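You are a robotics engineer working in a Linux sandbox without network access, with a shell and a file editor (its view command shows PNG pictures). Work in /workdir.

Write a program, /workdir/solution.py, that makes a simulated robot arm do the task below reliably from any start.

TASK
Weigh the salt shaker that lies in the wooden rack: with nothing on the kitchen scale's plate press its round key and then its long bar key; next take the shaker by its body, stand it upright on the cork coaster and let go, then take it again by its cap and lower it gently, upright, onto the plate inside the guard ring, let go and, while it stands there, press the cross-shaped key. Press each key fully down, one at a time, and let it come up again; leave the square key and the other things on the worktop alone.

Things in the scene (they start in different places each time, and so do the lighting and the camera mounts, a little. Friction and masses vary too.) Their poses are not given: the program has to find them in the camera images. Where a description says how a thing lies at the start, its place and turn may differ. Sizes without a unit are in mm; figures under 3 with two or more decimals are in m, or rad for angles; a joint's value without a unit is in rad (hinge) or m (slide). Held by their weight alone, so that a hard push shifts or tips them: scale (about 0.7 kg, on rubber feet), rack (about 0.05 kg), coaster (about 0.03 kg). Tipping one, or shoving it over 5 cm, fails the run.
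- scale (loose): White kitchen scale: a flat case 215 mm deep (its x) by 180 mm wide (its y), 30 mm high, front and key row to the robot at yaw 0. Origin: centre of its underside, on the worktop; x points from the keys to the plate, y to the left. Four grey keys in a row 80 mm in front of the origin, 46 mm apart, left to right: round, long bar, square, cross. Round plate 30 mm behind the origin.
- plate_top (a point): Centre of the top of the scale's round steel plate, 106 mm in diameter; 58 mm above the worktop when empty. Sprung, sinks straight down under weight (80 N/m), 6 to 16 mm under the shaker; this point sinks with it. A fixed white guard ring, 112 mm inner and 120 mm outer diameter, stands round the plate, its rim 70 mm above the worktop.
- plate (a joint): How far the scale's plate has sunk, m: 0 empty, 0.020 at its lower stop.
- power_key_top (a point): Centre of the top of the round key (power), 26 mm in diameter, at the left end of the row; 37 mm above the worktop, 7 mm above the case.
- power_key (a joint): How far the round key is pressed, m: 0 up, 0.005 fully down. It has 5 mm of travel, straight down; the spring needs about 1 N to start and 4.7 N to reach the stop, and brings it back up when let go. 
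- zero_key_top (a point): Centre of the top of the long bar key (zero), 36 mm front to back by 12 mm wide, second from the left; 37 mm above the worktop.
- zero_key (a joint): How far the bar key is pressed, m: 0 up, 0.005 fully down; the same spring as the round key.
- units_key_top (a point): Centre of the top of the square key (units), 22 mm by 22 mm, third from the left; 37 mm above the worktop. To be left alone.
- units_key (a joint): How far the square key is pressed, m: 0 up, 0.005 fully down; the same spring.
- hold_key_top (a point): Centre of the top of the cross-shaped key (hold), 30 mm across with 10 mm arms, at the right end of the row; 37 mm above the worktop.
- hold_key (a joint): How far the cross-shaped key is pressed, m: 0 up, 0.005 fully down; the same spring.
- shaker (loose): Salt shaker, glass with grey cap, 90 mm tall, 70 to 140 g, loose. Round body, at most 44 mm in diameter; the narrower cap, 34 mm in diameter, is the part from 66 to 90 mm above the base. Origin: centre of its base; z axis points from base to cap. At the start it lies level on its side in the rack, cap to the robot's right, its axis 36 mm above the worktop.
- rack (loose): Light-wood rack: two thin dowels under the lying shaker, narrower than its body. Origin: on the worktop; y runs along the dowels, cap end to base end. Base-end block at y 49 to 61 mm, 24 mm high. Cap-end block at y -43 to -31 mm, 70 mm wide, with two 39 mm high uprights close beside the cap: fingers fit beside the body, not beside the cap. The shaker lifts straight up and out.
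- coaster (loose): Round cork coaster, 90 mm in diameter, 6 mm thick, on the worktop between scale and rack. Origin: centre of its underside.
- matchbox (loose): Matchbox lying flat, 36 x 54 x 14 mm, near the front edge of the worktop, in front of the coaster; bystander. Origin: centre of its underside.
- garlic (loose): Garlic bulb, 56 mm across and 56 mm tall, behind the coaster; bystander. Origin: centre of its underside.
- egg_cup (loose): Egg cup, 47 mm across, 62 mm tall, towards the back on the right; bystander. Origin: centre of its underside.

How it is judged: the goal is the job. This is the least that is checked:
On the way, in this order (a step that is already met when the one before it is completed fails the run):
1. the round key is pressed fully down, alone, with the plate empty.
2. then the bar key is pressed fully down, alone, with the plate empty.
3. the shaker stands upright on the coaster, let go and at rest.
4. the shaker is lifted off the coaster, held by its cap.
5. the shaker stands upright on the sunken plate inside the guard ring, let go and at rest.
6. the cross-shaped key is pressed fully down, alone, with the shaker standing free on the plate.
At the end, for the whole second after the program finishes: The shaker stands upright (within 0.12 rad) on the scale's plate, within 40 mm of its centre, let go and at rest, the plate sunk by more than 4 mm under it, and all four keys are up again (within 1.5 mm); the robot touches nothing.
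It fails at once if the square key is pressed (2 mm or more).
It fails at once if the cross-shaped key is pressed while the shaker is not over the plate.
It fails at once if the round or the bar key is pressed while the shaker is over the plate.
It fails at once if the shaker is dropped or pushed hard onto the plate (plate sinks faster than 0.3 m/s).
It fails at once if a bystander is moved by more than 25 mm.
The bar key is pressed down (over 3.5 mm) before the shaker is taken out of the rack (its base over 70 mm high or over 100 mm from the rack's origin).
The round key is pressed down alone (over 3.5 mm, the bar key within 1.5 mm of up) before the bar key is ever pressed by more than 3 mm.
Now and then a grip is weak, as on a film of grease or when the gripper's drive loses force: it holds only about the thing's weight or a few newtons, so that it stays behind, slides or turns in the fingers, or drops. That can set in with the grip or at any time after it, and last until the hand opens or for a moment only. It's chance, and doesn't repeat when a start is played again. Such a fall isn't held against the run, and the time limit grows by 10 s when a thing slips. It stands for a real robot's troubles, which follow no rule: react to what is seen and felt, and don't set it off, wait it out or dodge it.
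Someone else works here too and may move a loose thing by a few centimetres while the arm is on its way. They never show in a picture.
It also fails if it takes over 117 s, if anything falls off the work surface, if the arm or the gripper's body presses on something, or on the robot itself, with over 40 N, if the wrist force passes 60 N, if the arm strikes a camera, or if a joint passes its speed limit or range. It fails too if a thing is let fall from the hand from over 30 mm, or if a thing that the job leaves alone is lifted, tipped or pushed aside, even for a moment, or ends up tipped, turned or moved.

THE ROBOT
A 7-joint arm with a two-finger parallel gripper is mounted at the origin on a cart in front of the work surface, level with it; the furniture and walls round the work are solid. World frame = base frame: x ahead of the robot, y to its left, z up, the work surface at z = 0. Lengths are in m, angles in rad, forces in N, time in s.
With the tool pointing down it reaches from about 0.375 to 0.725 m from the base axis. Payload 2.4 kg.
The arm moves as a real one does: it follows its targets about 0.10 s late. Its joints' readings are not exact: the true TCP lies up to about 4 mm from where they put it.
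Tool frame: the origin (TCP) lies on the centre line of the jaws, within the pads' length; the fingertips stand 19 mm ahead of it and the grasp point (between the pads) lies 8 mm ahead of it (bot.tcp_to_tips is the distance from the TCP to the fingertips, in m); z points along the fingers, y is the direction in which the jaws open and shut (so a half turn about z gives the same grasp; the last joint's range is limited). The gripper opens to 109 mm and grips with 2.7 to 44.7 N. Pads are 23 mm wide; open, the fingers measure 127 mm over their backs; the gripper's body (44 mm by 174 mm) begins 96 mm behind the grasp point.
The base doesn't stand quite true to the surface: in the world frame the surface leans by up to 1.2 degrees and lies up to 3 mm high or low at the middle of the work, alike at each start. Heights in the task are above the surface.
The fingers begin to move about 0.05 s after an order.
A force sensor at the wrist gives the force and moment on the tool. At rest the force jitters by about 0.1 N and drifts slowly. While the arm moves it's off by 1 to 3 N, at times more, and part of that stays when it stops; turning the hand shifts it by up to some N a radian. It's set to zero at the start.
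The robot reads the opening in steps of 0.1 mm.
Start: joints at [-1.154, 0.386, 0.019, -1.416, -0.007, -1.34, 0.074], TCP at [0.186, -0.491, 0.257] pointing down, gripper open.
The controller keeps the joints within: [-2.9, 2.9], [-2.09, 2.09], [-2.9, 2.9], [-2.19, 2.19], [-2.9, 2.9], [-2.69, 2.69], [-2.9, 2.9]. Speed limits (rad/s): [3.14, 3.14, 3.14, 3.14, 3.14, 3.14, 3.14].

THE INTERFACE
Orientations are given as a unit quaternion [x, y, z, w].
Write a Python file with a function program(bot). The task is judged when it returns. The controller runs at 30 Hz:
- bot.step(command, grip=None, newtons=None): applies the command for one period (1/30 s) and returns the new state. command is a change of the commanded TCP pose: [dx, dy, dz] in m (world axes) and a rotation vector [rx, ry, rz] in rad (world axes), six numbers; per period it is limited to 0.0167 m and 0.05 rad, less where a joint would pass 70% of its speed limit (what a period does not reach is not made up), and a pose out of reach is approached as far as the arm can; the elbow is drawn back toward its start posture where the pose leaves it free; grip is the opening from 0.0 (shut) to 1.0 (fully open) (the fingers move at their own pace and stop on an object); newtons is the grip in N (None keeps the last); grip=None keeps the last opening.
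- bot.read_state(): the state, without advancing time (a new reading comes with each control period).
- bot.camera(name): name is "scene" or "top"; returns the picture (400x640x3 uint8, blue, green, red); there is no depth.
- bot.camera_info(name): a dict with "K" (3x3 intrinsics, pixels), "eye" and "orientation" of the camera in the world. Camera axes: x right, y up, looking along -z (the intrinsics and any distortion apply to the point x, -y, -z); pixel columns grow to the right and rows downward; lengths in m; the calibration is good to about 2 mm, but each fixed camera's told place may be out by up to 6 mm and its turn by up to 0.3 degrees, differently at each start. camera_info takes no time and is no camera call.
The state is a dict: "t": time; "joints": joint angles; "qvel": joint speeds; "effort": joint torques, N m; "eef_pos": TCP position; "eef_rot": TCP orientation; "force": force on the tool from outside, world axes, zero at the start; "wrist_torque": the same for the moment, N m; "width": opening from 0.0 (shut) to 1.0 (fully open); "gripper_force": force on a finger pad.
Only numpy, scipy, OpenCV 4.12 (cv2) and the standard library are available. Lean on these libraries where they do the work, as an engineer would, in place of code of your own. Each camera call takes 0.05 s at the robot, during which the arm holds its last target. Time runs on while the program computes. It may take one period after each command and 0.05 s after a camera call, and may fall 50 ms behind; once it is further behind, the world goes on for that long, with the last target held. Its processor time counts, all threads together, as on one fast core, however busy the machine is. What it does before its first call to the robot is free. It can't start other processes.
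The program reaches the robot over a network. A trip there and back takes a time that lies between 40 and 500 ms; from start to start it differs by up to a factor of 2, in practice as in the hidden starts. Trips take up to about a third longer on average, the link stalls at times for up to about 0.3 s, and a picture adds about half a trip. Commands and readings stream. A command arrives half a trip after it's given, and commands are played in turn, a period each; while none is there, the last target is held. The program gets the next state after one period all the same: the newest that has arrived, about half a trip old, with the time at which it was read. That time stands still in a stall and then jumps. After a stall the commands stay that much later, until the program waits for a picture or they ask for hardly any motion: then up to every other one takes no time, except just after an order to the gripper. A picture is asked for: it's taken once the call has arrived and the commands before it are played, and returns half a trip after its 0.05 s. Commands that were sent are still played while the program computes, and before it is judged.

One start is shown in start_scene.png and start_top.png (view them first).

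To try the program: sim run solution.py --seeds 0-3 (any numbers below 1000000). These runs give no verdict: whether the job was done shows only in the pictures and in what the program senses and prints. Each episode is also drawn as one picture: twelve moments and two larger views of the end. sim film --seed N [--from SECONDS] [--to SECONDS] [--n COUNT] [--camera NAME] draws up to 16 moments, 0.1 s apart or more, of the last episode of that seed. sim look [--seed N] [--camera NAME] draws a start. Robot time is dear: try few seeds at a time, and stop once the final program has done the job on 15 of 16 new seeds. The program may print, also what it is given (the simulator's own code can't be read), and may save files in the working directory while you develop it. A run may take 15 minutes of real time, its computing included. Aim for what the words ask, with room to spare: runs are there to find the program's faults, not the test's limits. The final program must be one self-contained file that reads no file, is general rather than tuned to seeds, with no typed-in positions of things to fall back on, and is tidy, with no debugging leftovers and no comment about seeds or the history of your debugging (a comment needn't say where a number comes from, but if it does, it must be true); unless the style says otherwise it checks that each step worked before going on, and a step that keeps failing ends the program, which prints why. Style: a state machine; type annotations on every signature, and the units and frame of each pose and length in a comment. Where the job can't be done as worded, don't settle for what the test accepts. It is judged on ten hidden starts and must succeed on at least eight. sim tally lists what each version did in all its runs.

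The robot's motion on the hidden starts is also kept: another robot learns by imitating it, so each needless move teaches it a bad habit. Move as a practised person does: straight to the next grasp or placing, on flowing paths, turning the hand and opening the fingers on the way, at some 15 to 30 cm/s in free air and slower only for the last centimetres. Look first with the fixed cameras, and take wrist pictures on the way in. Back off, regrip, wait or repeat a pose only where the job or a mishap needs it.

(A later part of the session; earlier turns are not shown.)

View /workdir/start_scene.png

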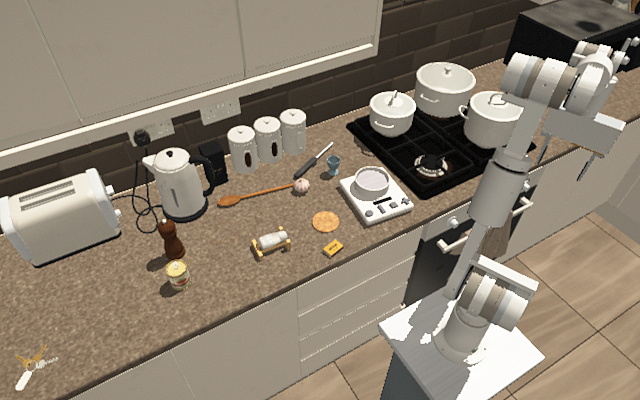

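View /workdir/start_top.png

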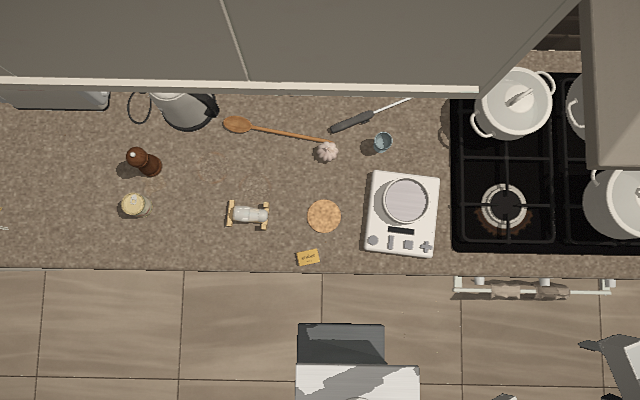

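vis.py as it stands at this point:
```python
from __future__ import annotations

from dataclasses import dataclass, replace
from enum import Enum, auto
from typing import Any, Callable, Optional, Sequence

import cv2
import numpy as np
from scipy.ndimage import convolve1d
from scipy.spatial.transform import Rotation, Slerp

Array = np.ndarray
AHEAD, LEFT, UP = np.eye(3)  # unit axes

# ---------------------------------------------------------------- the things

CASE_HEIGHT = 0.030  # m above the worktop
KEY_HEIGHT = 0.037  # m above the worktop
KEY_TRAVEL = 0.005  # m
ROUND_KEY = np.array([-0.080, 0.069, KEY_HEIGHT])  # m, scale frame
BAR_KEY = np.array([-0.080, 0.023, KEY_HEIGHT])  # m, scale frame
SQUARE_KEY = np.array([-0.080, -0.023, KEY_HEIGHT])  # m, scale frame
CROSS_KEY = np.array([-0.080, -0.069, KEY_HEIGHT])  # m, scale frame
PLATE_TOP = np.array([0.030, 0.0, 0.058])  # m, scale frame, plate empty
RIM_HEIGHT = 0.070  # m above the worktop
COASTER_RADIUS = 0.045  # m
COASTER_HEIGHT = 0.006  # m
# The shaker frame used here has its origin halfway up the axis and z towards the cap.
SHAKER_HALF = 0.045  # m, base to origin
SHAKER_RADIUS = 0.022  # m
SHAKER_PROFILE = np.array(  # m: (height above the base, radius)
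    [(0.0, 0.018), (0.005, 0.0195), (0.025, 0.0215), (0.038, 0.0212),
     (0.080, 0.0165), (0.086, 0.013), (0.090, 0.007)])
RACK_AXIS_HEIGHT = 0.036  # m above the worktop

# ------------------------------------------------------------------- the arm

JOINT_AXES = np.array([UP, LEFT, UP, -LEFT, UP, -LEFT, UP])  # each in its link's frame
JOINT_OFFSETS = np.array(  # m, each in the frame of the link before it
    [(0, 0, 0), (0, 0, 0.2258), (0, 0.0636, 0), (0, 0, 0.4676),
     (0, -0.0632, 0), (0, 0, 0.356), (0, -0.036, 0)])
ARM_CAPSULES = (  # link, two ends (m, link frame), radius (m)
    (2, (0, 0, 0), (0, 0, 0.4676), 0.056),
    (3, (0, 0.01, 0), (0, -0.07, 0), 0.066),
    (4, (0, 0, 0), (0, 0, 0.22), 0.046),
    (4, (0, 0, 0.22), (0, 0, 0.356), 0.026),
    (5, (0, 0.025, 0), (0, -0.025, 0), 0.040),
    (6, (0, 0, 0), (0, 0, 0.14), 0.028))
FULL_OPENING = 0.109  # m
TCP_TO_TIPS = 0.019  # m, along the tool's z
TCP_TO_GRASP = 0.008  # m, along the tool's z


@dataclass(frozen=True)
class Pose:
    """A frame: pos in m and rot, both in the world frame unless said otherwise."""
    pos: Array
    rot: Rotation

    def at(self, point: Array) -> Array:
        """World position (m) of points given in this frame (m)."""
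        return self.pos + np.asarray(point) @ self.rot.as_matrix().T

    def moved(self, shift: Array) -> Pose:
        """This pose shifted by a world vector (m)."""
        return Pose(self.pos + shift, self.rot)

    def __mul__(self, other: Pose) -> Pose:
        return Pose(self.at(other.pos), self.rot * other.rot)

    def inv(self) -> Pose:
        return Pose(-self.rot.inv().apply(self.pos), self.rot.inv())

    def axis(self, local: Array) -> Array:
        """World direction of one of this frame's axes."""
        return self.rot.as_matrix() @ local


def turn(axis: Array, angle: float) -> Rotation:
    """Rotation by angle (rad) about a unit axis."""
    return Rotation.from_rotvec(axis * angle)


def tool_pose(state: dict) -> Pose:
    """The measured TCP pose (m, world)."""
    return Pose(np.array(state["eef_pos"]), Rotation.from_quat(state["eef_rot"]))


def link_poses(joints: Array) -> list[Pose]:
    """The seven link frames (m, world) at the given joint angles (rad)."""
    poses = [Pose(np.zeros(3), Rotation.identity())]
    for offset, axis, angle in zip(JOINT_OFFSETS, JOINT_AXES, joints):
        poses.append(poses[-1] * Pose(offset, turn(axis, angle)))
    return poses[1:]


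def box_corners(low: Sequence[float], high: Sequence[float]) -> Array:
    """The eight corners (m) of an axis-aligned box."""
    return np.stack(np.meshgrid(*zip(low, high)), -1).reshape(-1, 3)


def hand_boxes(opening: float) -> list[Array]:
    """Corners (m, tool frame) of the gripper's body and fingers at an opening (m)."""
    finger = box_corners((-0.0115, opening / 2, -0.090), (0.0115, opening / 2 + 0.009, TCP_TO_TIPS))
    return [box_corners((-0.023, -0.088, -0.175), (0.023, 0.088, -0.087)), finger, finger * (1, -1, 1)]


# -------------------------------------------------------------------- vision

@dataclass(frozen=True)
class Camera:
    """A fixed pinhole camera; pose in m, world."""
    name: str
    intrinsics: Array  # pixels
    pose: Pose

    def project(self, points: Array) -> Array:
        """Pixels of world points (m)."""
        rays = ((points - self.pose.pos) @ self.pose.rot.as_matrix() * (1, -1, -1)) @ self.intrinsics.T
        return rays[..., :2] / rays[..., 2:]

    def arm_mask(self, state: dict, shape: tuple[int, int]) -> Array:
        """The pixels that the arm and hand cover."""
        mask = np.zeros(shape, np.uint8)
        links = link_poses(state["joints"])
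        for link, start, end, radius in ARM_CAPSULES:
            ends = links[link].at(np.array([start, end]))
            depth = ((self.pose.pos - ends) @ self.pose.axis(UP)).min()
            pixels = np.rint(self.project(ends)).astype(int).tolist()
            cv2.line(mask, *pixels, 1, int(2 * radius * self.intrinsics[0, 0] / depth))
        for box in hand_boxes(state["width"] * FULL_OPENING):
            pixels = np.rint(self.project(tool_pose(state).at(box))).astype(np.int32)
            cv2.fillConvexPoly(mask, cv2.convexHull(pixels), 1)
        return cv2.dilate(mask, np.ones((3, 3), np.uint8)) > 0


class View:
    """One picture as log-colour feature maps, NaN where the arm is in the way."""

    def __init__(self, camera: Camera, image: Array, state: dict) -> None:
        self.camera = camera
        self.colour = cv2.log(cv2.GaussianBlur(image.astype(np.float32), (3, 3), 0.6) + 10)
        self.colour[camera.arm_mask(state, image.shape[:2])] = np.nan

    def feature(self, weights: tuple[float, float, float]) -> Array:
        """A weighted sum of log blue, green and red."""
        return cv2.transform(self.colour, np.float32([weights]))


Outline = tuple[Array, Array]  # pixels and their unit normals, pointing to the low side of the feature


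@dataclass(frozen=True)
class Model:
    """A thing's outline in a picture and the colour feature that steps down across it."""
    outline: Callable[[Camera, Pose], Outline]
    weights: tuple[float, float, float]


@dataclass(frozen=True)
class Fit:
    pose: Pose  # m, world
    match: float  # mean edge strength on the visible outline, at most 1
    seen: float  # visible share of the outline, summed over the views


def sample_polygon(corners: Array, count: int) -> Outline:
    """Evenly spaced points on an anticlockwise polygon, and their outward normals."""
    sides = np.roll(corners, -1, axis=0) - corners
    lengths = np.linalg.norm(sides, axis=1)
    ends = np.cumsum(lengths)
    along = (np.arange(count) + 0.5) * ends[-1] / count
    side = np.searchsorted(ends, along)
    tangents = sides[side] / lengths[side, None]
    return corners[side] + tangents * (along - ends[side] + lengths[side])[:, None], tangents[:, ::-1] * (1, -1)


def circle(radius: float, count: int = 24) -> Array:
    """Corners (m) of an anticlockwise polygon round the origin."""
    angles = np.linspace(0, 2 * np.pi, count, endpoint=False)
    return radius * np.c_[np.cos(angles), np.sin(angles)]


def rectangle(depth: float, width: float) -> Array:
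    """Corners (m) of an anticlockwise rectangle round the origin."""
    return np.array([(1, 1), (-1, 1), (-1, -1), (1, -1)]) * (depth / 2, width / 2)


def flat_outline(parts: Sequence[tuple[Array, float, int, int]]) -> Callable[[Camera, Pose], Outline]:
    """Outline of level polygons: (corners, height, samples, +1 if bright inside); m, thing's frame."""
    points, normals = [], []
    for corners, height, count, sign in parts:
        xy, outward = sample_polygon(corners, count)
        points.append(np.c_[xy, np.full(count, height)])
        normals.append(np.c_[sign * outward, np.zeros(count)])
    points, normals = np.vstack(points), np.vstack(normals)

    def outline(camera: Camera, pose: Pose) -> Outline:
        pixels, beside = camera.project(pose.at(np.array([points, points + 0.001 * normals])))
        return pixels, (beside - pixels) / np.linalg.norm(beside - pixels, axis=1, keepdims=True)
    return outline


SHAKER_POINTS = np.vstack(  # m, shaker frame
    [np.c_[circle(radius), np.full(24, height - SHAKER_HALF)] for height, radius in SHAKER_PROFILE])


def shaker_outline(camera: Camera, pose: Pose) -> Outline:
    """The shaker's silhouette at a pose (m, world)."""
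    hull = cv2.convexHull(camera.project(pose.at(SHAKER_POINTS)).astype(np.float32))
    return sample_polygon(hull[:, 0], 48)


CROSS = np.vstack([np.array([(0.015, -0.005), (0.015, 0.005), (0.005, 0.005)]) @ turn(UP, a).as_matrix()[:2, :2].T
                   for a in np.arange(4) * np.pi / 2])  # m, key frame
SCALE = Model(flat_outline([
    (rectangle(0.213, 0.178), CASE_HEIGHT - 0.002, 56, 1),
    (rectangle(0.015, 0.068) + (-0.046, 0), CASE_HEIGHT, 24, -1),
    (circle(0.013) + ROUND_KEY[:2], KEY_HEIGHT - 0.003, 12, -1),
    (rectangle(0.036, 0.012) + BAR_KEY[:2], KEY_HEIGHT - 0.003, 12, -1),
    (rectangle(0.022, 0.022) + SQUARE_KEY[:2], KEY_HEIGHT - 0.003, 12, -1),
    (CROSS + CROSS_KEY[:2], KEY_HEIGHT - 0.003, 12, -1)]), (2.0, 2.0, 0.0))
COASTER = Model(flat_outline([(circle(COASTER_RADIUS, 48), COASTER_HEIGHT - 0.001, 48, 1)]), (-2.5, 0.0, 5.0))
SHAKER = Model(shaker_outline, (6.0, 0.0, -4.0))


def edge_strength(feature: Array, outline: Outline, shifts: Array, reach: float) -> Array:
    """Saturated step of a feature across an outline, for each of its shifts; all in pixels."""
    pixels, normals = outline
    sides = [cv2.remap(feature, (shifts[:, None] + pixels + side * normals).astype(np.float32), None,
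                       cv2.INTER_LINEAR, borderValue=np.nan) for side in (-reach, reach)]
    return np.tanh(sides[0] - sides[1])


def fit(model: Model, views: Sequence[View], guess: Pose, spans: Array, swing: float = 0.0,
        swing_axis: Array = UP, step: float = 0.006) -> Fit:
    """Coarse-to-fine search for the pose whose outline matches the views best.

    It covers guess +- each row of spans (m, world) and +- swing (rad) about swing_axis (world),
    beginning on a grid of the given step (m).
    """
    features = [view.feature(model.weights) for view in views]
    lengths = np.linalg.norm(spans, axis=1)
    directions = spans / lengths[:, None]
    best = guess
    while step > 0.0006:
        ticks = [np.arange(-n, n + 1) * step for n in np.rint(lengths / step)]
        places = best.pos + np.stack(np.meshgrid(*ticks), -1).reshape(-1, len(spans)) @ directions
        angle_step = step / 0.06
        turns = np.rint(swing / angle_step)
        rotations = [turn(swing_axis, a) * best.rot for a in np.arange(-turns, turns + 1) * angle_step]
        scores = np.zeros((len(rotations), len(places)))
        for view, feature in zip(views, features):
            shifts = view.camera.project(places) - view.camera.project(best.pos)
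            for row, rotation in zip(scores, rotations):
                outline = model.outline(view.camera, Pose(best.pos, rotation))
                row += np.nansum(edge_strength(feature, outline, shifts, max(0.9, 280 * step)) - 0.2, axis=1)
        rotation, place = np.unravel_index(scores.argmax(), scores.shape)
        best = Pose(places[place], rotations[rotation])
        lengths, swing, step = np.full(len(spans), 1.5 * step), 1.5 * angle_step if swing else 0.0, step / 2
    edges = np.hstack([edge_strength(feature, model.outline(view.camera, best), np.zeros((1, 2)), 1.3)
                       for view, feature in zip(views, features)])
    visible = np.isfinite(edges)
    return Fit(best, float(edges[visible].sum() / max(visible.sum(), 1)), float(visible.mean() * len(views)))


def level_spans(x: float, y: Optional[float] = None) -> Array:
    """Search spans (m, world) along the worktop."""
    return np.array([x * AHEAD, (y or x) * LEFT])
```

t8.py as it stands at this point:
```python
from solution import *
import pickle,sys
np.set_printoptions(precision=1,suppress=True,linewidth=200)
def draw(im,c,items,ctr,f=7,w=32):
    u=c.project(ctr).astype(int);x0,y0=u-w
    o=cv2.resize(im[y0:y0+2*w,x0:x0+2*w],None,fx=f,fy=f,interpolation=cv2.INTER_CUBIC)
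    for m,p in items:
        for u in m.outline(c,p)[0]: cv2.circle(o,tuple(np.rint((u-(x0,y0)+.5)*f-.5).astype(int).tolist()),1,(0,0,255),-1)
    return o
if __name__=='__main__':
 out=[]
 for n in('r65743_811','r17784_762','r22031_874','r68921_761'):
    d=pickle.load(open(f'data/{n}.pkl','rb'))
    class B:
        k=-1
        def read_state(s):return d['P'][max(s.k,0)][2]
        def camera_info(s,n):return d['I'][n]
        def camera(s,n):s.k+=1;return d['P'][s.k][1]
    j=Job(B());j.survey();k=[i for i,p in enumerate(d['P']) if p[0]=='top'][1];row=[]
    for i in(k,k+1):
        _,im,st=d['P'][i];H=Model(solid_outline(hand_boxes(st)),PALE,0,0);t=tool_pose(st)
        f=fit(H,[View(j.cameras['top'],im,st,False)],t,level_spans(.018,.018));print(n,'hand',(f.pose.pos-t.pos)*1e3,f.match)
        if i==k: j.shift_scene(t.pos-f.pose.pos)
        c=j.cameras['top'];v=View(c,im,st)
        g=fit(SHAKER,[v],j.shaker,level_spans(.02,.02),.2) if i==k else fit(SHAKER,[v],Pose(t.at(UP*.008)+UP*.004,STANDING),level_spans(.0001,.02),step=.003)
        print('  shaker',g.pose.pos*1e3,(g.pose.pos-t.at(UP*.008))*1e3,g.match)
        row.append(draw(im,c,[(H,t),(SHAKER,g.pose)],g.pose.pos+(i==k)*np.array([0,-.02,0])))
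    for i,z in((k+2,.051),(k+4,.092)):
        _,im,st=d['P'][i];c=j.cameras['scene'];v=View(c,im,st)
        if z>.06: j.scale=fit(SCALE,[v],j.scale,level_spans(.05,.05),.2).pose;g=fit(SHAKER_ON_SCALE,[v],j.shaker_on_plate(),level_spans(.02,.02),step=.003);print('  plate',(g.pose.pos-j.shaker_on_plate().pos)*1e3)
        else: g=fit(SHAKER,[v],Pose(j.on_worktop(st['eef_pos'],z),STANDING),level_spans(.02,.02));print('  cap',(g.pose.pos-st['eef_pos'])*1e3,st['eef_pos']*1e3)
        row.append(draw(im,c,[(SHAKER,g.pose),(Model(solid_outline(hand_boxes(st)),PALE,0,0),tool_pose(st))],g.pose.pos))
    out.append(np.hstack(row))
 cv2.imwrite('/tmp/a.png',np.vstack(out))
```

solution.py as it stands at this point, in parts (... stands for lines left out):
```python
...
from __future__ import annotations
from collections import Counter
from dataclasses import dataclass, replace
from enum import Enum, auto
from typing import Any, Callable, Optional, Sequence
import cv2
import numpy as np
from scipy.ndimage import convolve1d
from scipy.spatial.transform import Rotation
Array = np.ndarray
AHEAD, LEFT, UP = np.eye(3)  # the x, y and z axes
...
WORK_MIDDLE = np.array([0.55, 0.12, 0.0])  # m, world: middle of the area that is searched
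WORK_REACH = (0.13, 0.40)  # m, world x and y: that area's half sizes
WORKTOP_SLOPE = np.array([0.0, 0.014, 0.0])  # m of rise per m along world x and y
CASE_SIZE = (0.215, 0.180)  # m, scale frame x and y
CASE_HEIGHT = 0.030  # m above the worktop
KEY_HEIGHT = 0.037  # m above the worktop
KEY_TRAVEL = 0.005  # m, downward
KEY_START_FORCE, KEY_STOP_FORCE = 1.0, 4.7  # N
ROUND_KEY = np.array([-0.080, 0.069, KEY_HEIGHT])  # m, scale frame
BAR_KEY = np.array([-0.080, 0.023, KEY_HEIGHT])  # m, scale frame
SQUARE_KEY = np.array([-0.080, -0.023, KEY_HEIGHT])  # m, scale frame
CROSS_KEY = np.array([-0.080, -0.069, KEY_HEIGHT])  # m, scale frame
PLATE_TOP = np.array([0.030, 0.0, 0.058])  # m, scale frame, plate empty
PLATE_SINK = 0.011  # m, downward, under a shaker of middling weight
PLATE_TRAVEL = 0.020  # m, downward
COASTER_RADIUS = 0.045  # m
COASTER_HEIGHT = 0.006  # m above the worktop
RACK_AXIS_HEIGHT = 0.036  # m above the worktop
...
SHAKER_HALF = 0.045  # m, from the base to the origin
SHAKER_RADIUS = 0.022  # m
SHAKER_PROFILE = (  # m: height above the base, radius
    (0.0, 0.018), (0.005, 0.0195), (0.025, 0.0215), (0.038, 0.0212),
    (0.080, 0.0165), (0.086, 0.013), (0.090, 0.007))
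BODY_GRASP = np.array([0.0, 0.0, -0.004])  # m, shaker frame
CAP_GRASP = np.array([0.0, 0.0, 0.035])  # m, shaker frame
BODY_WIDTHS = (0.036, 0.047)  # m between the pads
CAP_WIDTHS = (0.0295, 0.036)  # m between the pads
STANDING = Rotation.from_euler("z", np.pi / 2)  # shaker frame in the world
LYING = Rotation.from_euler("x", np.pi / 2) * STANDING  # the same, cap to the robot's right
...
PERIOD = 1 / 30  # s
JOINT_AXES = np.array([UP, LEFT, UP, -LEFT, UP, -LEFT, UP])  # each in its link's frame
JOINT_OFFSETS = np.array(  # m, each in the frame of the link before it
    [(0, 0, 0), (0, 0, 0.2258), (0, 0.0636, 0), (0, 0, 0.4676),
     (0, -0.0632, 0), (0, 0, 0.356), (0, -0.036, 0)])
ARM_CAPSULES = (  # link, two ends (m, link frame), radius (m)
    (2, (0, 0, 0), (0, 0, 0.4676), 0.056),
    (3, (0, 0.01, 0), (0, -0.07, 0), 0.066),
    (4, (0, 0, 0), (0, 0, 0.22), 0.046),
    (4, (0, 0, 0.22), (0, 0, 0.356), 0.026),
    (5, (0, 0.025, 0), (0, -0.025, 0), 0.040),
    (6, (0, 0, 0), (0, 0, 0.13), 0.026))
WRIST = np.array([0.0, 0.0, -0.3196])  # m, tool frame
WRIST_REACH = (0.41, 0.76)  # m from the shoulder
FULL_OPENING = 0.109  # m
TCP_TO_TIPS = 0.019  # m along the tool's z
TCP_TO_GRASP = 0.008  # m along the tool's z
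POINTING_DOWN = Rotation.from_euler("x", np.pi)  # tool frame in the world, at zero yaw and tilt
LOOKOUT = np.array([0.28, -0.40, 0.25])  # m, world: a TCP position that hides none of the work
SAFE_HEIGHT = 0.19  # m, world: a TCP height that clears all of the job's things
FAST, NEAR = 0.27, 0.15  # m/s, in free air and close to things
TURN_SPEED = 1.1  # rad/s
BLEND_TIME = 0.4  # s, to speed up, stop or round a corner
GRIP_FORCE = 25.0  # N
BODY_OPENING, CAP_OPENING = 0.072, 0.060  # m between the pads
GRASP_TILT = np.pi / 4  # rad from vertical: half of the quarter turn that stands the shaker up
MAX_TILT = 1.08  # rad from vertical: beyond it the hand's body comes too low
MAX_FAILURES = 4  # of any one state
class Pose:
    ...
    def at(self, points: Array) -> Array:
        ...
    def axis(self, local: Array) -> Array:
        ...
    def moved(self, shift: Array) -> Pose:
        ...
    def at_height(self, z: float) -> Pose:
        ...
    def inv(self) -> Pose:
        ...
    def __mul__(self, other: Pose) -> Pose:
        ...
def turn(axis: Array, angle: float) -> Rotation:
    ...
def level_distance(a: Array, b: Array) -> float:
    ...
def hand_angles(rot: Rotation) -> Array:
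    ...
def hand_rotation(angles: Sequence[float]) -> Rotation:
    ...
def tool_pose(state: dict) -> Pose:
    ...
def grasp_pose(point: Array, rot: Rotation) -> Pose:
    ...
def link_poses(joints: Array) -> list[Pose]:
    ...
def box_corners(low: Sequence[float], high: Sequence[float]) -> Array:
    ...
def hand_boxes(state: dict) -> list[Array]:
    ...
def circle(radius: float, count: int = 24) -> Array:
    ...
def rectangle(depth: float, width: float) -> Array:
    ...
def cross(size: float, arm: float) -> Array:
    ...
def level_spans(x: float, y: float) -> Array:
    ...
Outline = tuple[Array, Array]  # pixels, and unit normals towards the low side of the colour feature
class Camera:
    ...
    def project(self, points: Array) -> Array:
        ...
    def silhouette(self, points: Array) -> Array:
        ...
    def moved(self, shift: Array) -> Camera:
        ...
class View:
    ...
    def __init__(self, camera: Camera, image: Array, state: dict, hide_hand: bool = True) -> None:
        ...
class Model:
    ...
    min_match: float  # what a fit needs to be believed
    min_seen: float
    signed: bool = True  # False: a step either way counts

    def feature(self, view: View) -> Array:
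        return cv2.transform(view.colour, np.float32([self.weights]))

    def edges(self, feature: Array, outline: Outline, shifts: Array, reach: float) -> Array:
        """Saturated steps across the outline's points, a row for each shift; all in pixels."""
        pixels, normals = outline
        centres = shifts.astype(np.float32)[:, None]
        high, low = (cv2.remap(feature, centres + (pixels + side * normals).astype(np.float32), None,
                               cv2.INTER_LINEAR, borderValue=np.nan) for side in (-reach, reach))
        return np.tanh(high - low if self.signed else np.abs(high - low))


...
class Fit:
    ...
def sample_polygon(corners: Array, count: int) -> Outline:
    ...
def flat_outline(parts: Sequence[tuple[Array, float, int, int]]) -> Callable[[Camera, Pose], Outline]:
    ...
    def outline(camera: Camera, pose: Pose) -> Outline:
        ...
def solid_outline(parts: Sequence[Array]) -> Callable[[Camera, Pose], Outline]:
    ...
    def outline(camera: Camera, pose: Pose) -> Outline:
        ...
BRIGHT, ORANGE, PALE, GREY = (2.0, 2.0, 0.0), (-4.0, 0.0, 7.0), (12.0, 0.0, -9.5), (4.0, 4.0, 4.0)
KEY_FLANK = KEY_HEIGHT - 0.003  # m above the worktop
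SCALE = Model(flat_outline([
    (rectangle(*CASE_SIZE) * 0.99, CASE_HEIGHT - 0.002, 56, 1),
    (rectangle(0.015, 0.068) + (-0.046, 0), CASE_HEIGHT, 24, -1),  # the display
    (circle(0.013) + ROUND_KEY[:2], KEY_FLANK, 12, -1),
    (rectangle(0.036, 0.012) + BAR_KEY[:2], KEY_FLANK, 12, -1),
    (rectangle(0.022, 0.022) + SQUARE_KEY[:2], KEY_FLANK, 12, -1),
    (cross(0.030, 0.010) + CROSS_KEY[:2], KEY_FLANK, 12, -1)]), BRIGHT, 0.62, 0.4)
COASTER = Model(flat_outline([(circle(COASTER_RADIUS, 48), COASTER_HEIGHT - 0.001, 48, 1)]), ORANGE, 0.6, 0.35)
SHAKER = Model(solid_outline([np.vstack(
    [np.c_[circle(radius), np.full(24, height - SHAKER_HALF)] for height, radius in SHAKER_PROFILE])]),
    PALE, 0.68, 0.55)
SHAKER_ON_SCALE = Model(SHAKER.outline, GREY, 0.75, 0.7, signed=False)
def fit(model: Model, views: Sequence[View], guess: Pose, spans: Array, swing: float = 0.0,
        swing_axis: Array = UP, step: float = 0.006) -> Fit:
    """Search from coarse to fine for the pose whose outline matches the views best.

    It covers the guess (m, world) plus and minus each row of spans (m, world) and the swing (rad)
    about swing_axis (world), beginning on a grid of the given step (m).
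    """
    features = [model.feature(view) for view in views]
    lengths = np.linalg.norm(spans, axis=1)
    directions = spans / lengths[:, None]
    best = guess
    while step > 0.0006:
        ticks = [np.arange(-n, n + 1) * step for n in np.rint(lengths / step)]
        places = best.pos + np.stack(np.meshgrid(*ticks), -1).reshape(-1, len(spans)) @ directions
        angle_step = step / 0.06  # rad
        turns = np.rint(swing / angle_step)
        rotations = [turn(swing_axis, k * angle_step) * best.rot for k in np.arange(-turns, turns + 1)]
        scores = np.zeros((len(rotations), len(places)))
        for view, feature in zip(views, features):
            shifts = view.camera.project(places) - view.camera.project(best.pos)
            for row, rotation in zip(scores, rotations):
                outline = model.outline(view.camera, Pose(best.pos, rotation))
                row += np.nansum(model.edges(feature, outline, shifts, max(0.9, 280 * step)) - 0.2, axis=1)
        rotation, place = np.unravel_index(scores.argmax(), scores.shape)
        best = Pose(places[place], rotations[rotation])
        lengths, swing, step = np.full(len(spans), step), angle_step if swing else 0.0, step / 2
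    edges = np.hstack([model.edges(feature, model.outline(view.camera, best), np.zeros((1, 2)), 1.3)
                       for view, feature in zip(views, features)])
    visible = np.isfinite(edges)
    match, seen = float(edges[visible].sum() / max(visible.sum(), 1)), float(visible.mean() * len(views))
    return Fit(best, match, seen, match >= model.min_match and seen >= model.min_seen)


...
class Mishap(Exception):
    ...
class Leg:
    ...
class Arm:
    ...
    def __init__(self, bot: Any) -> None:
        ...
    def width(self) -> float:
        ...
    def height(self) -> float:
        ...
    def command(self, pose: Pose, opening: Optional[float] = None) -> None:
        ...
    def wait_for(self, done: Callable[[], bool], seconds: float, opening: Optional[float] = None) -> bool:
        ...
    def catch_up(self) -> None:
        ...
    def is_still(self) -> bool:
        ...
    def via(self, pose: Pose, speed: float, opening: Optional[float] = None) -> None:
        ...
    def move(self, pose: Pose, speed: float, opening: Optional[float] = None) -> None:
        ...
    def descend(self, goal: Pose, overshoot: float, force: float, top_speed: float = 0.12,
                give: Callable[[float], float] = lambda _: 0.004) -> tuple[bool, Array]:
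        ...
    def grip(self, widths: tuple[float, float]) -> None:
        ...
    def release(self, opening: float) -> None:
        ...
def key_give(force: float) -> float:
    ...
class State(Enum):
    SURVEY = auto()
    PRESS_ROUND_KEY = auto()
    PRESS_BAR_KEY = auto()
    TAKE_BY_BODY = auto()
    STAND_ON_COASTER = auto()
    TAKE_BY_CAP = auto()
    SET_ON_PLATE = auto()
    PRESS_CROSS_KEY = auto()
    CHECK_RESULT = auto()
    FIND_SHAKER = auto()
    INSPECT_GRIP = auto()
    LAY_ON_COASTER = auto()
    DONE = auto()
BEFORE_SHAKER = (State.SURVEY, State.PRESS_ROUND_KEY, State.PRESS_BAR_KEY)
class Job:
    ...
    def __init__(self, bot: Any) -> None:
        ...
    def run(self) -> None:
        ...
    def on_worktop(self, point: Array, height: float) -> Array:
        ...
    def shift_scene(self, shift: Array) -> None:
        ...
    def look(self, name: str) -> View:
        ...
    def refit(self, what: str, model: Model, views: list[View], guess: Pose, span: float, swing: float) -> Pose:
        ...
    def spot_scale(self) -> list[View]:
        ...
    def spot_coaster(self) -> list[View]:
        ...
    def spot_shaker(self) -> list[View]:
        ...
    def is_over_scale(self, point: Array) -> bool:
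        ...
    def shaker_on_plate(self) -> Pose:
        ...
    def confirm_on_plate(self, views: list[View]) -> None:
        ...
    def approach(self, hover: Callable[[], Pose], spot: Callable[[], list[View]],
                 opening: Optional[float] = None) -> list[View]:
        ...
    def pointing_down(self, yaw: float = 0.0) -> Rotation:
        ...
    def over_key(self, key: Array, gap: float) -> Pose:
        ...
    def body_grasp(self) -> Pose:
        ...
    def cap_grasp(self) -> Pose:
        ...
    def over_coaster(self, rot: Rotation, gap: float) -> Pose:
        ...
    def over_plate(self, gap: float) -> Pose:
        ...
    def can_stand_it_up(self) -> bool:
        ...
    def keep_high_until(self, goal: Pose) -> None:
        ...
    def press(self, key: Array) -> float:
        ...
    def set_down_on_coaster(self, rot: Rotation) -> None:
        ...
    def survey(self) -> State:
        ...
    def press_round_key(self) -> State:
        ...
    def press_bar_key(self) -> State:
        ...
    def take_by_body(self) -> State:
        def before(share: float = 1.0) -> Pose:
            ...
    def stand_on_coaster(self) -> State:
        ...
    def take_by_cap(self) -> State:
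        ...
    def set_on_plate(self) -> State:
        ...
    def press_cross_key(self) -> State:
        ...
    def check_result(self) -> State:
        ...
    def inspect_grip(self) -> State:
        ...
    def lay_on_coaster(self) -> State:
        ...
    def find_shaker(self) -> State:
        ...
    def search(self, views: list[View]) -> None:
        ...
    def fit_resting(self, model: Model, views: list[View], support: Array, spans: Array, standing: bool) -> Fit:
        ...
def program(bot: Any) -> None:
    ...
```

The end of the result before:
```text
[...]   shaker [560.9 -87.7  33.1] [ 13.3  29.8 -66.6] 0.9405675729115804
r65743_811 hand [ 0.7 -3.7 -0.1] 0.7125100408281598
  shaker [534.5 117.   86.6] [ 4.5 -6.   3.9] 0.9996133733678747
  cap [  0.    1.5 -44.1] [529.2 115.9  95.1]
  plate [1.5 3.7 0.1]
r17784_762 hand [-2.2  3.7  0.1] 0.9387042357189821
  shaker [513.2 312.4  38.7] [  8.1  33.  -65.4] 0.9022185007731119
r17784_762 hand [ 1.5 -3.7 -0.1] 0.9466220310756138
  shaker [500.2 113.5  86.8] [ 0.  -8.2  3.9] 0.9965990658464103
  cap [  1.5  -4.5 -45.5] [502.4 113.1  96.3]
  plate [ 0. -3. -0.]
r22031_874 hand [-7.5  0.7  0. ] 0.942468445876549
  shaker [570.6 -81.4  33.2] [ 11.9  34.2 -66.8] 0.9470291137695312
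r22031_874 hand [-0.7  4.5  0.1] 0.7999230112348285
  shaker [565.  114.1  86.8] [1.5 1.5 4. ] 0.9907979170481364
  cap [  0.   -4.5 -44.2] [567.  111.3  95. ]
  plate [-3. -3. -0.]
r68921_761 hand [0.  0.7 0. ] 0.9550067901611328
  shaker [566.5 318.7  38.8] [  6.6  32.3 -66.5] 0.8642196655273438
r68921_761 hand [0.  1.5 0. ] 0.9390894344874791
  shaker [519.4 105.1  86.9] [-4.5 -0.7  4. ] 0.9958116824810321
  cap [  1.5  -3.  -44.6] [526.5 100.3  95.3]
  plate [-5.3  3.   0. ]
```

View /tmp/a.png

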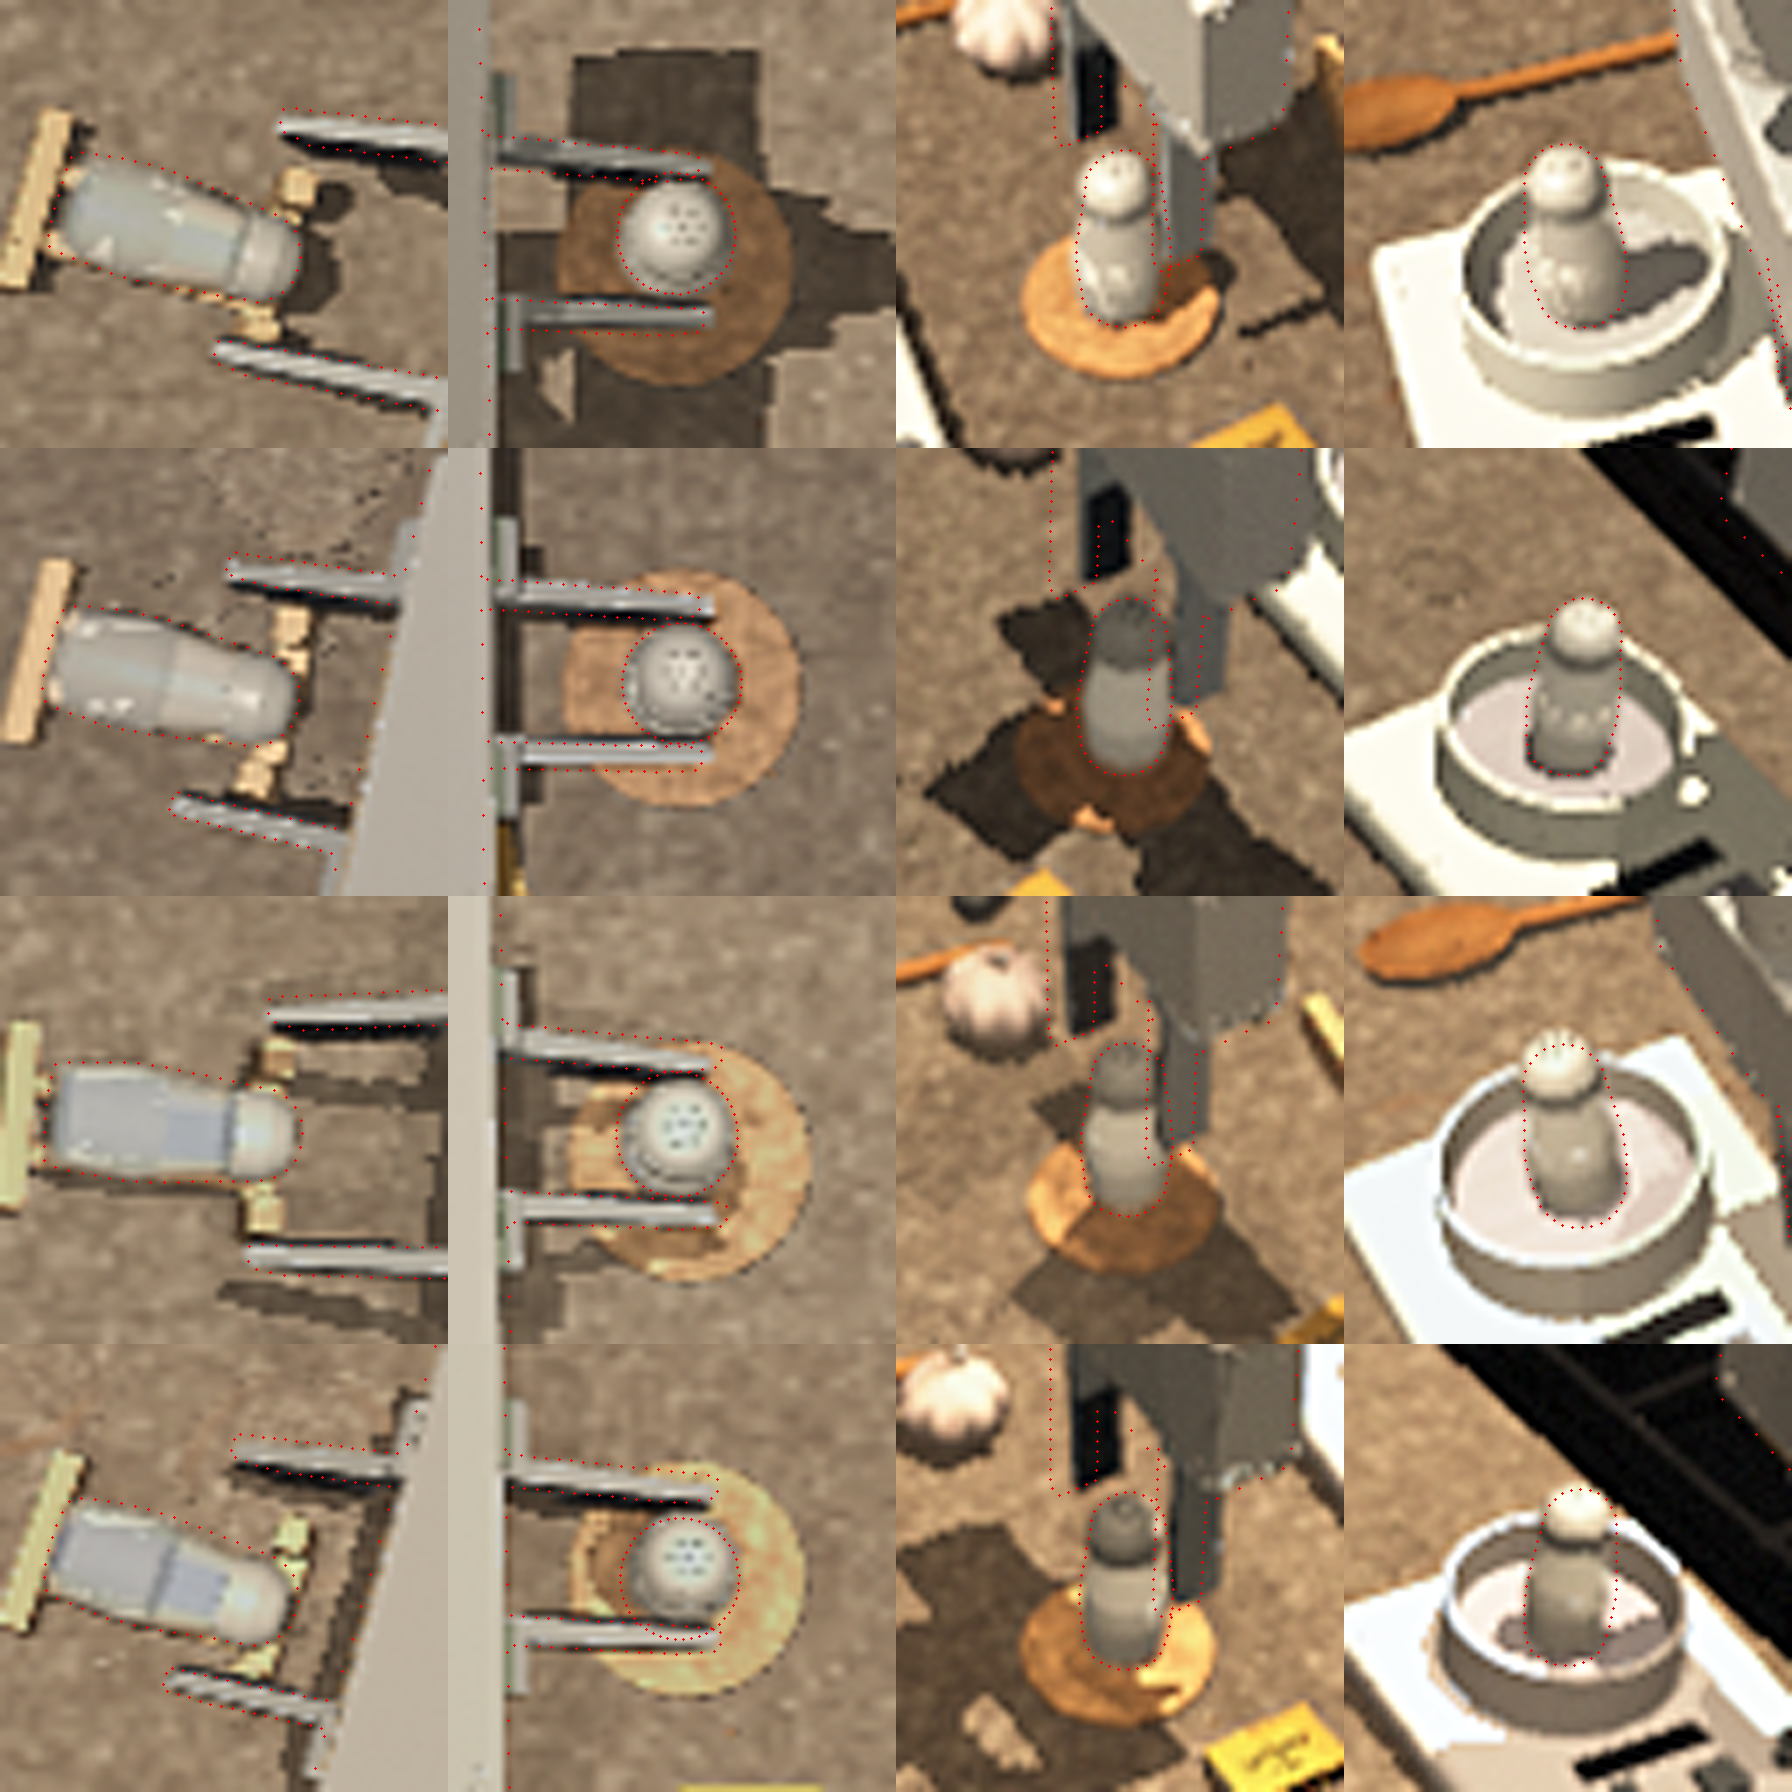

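```bash
cd /workdir; python3 - <<'E'
s=open('solution.py').read()
s=s.replace("""        for view, feature in zip(views, features):
            shifts = view.camera.project(places) - view.camera.project(best.pos)
""","""        gain = min(1.0, step / 0.008)  # fine grids need a sharp peak, coarse ones need saturation
        for view, feature in zip(views, features):
            shifts = view.camera.project(places) - view.camera.project(best.pos)
""")
s=s.replace("""                row += np.nansum(model.edges(feature, outline, shifts, max(0.9, 280 * step)) - 0.2, axis=1)""",
"""                steps = model.steps(feature, outline, shifts, max(0.8, 280 * step))
                row += np.nansum(np.tanh(gain * steps) - 0.2 * gain, axis=1)""")
s=s.replace("np.full(len(spans), step), angle_step if swing else 0.0","np.full(len(spans), 1.5 * step), 1.5 * angle_step if swing else 0.0")
s=s.replace("def edges(self","def steps(self").replace("Saturated steps across","The feature's steps across").replace("np.tanh(high - low if self.signed else np.abs(high - low))","high - low if self.signed else np.abs(high - low)")
s=s.replace("""    edges = np.hstack([model.edges(feature, model.outline(view.camera, best), np.zeros((1, 2)), 1.3)
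                       for view, feature in zip(views, features)])""","""    edges = np.tanh(np.hstack([model.steps(feature, model.outline(view.camera, best), np.zeros((1, 2)), 1.3)
                               for view, feature in zip(views, features)]))""")
open('solution.py','w').write(s)
E
cat > t9.py <<'E'
from t8 import *
for n in('r03083','r00437','r65743_811','r17784_762','r22031_874','r68921_761'):
    d=pickle.load(open(f'data/{n}.pkl','rb'))
    class B:
        k=-1
        def read_state(s):return d['P'][max(s.k,0)][2]
        def camera_info(s,n):return d['I'][n]
        def camera(s,n):s.k+=1;return d['P'][s.k][1]
    j=Job(B());j.survey();print(n)
    for i,(c,im,st) in enumerate(d['P']):
        if i<2: continue
        H=Model(solid_outline(hand_boxes(st)),PALE,0,0);t=tool_pose(st);C=j.cameras[c];v=View(C,im,st,False)
        sp=level_spans(.018,.018) if c=='top' else .018*np.array([C.pose.axis(AHEAD),C.pose.axis(LEFT)])
        f=fit(H,[v],t,sp)
        if f.match>.5 and f.seen>.5: print('  ',i,c,t.pos*1e3,np.degrees(hand_angles(t.rot))[:2],'off',(f.pose.pos-t.pos)*1e3 if c=='top' else sp@(f.pose.pos-t.pos)/.018*1e3,round(f.match,2),np.abs(st['qvel']).max().round(3))
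E
python3 t9.py; python3 t8.py
```

```text
r03083
   6 top [560.3 -37.5 114.4] [-81.4  44.5] off [-4.5 -0.7 -0. ] 0.96 0.032
   7 scene [561.1 -34.5 114.8] [-81.1  44.7] off [-0. -3.] 0.83 0.005
   8 top [556.5  -6.6 109.6] [-81.3  44.7] off [-3.8  1.5  0. ] 0.95 0.007
   9 scene [556.6  -7.  109.7] [-81.3  44.7] off [ 0.7 -3. ] 0.76 0.004
   10 top [548.5 184.   88.5] [-89.9 -45.1] off [-3.8  0.   0. ] 0.86 0.008
   13 scene [548.9 176.5 126. ] [-89.7  -0.2] off [ 0.8 -2.3] 0.8 0.007
   15 scene [579.9 379.4 187.4] [-103.9   -0.3] off [ 2.2 -0.8] 0.68 0.004
r00437
   6 top [549.5 306.3 119.8] [-93.9  44.5] off [-4.5  4.5  0.1] 0.94 0.013
   7 scene [549.2 307.6 120.6] [-93.9  44.6] off [-3.7 -3.7] 0.86 0.007
   8 top [550.9 337.4 115.8] [-93.9  44.7] off [-3.7  6.   0.1] 0.91 0.005
   9 scene [551.  337.4 115.8] [-93.9  44.7] off [-3.  -3.7] 0.73 0.005
   10 top [514.8 112.5  87.1] [-90.  -45.2] off [-3.7  5.2  0.1] 0.94 0.01
   13 scene [515.1 106.5 124.8] [-89.7  -0.3] off [-3.8 -4.5] 0.68 0.009
   15 scene [ 570.8 -106.8  178.3] [-77.5  -0.2] off [-5.3 -3.7] 0.76 0.005
   16 scene [ 570.6 -109.4  130.3] [-77.1  -0.3] off [-4.5 -4.5] 0.7 0.002
   18 scene [ 479.  -200.9  100.9] [-77.   -0.3] off [-5.2 -5.3] 0.81 0.005
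   20 scene [ 479.4 -201.9  130.4] [-77.1  -0.3] off [-6.  -5.3] 0.75 0.004
r65743_811
   5 top [ 545.8 -122.9  105.4] [-108.6   44.7] off [-3.   3.7  0.1] 0.93 0.027
   6 top [530.1 128.7  88.3] [-89.7 -44.6] off [-1.5  1.5  0. ] 0.72 0.026
   7 scene [529.2 115.9  95.1] [-90.   -0.2] off [ 1.5 -1.5] 0.94 0.094
   8 scene [593.2 301.1 181.7] [-101.8   -0. ] off [-2.3 -3. ] 0.51 0.016
r17784_762
   5 top [503.8 273.9 109.8] [-103.3   44.7] off [-2.2  2.2  0. ] 0.92 0.036
   6 top [500.2 127.4  88.6] [-89.9 -44.5] off [-0.7  0.   0. ] 0.95 0.028
   7 scene [502.4 113.1  96.3] [-89.8  -0.3] off [9.  4.5] 0.71 0.025
   8 scene [528.1 -74.5 176.6] [-87.1   0.1] off [6.8 3. ] 0.82 0.024
   9 scene [ 422.2 -154.4   99.6] [-89.   -0.2] off [3.  3.8] 0.89 0.037
   10 scene [ 422.8 -152.1   96.6] [-87.9   0.1] off [0.7 0. ] 0.92 0.008
r22031_874
   2 scene [461.7 419.4 107. ] [-90.   -0.3] off [-23.3 -16.5] 0.57 0.018
   4 top [ 558.  -121.1  105.7] [-97.9  44.6] off [-7.5  3.   0. ] 0.94 0.036
   5 top [563.5 118.2  88.5] [-90.3 -44.6] off [-7.5  5.2  0.1] 0.77 0.013
   6 scene [567.  111.3  95. ] [-89.7  -0.2] off [10.5  0.8] 0.65 0.086
   7 scene [577.3 352.9 182.6] [-90.9  -0. ] off [ 1.5 -3.7] 0.69 0.006
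r68921_761
   4 top [558.3 281.1 111. ] [-105.9   44.7] off [ 0.  -0.7 -0. ] 0.93 0.015
   5 top [523.9 111.5  88.6] [-90.2 -44.6] off [0.  1.5 0. ] 0.94 0.006
   6 scene [526.5 100.3  95.3] [-89.8  -0.2] off [6.7 3. ] 0.67 0.12
   7 scene [ 566.  -128.6  175.5] [-97.1   0.2] off [5.2 3. ] 0.63 0.073
   8 scene [ 449.  -189.    99.2] [-95.9  -0.1] off [0.  3.8] 0.86 0.043
   9 scene [ 445.9 -186.1   95.2] [-96.5   0.1] off [-1.5  1.5] 0.8 0.007
r65743_811 hand [-3.   3.7  0.1] 0.9260960282950566
  shaker [561.6 -88.9  33.1] [ 14.1  28.7 -66.6] 0.8993459542592367
r65743_811 hand [ 1.5 -2.2 -0. ] 0.7213027136666434
  shaker [532.3 117.8  86.6] [ 2.2 -5.2  3.9] 0.9998799837552584
  cap [  1.5   5.2 -44. ] [529.2 115.9  95.1]
  plate [-1.5  3.   0. ]
r17784_762 hand [-2.2  2.2  0. ] 0.9184072513391476
  shaker [512.9 313.9  38.7] [  7.8  34.5 -65.4] 0.903480052947998
r17784_762 hand [ 1.5 -2.2 -0. ] 0.9466220310756138
  shaker [500.2 116.5  86.9] [ 0.  -5.2  3.9] 0.9988747376662034
  cap [  0.8  -5.2 -45.5] [502.4 113.1  96.3]
  plate [-3.  -1.5 -0. ]
r22031_874 hand [-7.5  3.   0. ] 0.9432152715222589
  shaker [571.  -84.4  33.1] [ 12.3  31.2 -66.8] 0.8843057950337728
r22031_874 hand [0.  2.2 0. ] 0.7593838827950614
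  shaker [562.7 113.3  86.8] [-0.8  0.7  4. ] 0.9972229766845703
  cap [  1.5  -9.7 -44.3] [567.  111.3  95. ]
  plate [-0.8 -4.5 -0.1]
r68921_761 hand [ 0.  -0.7 -0. ] 0.9320028686523437
  shaker [567.2 318.4  38.8] [  7.4  31.9 -66.6] 0.7342205047607422
r68921_761 hand [0.  2.2 0. ] 0.9375884873526437
  shaker [520.1 105.1  86.9] [-3.7 -0.7  4. ] 0.9902308781941732
  cap [  4.5  -3.  -44.6] [526.5 100.3  95.3]
  plate [-3.8  3.7  0.1]
```

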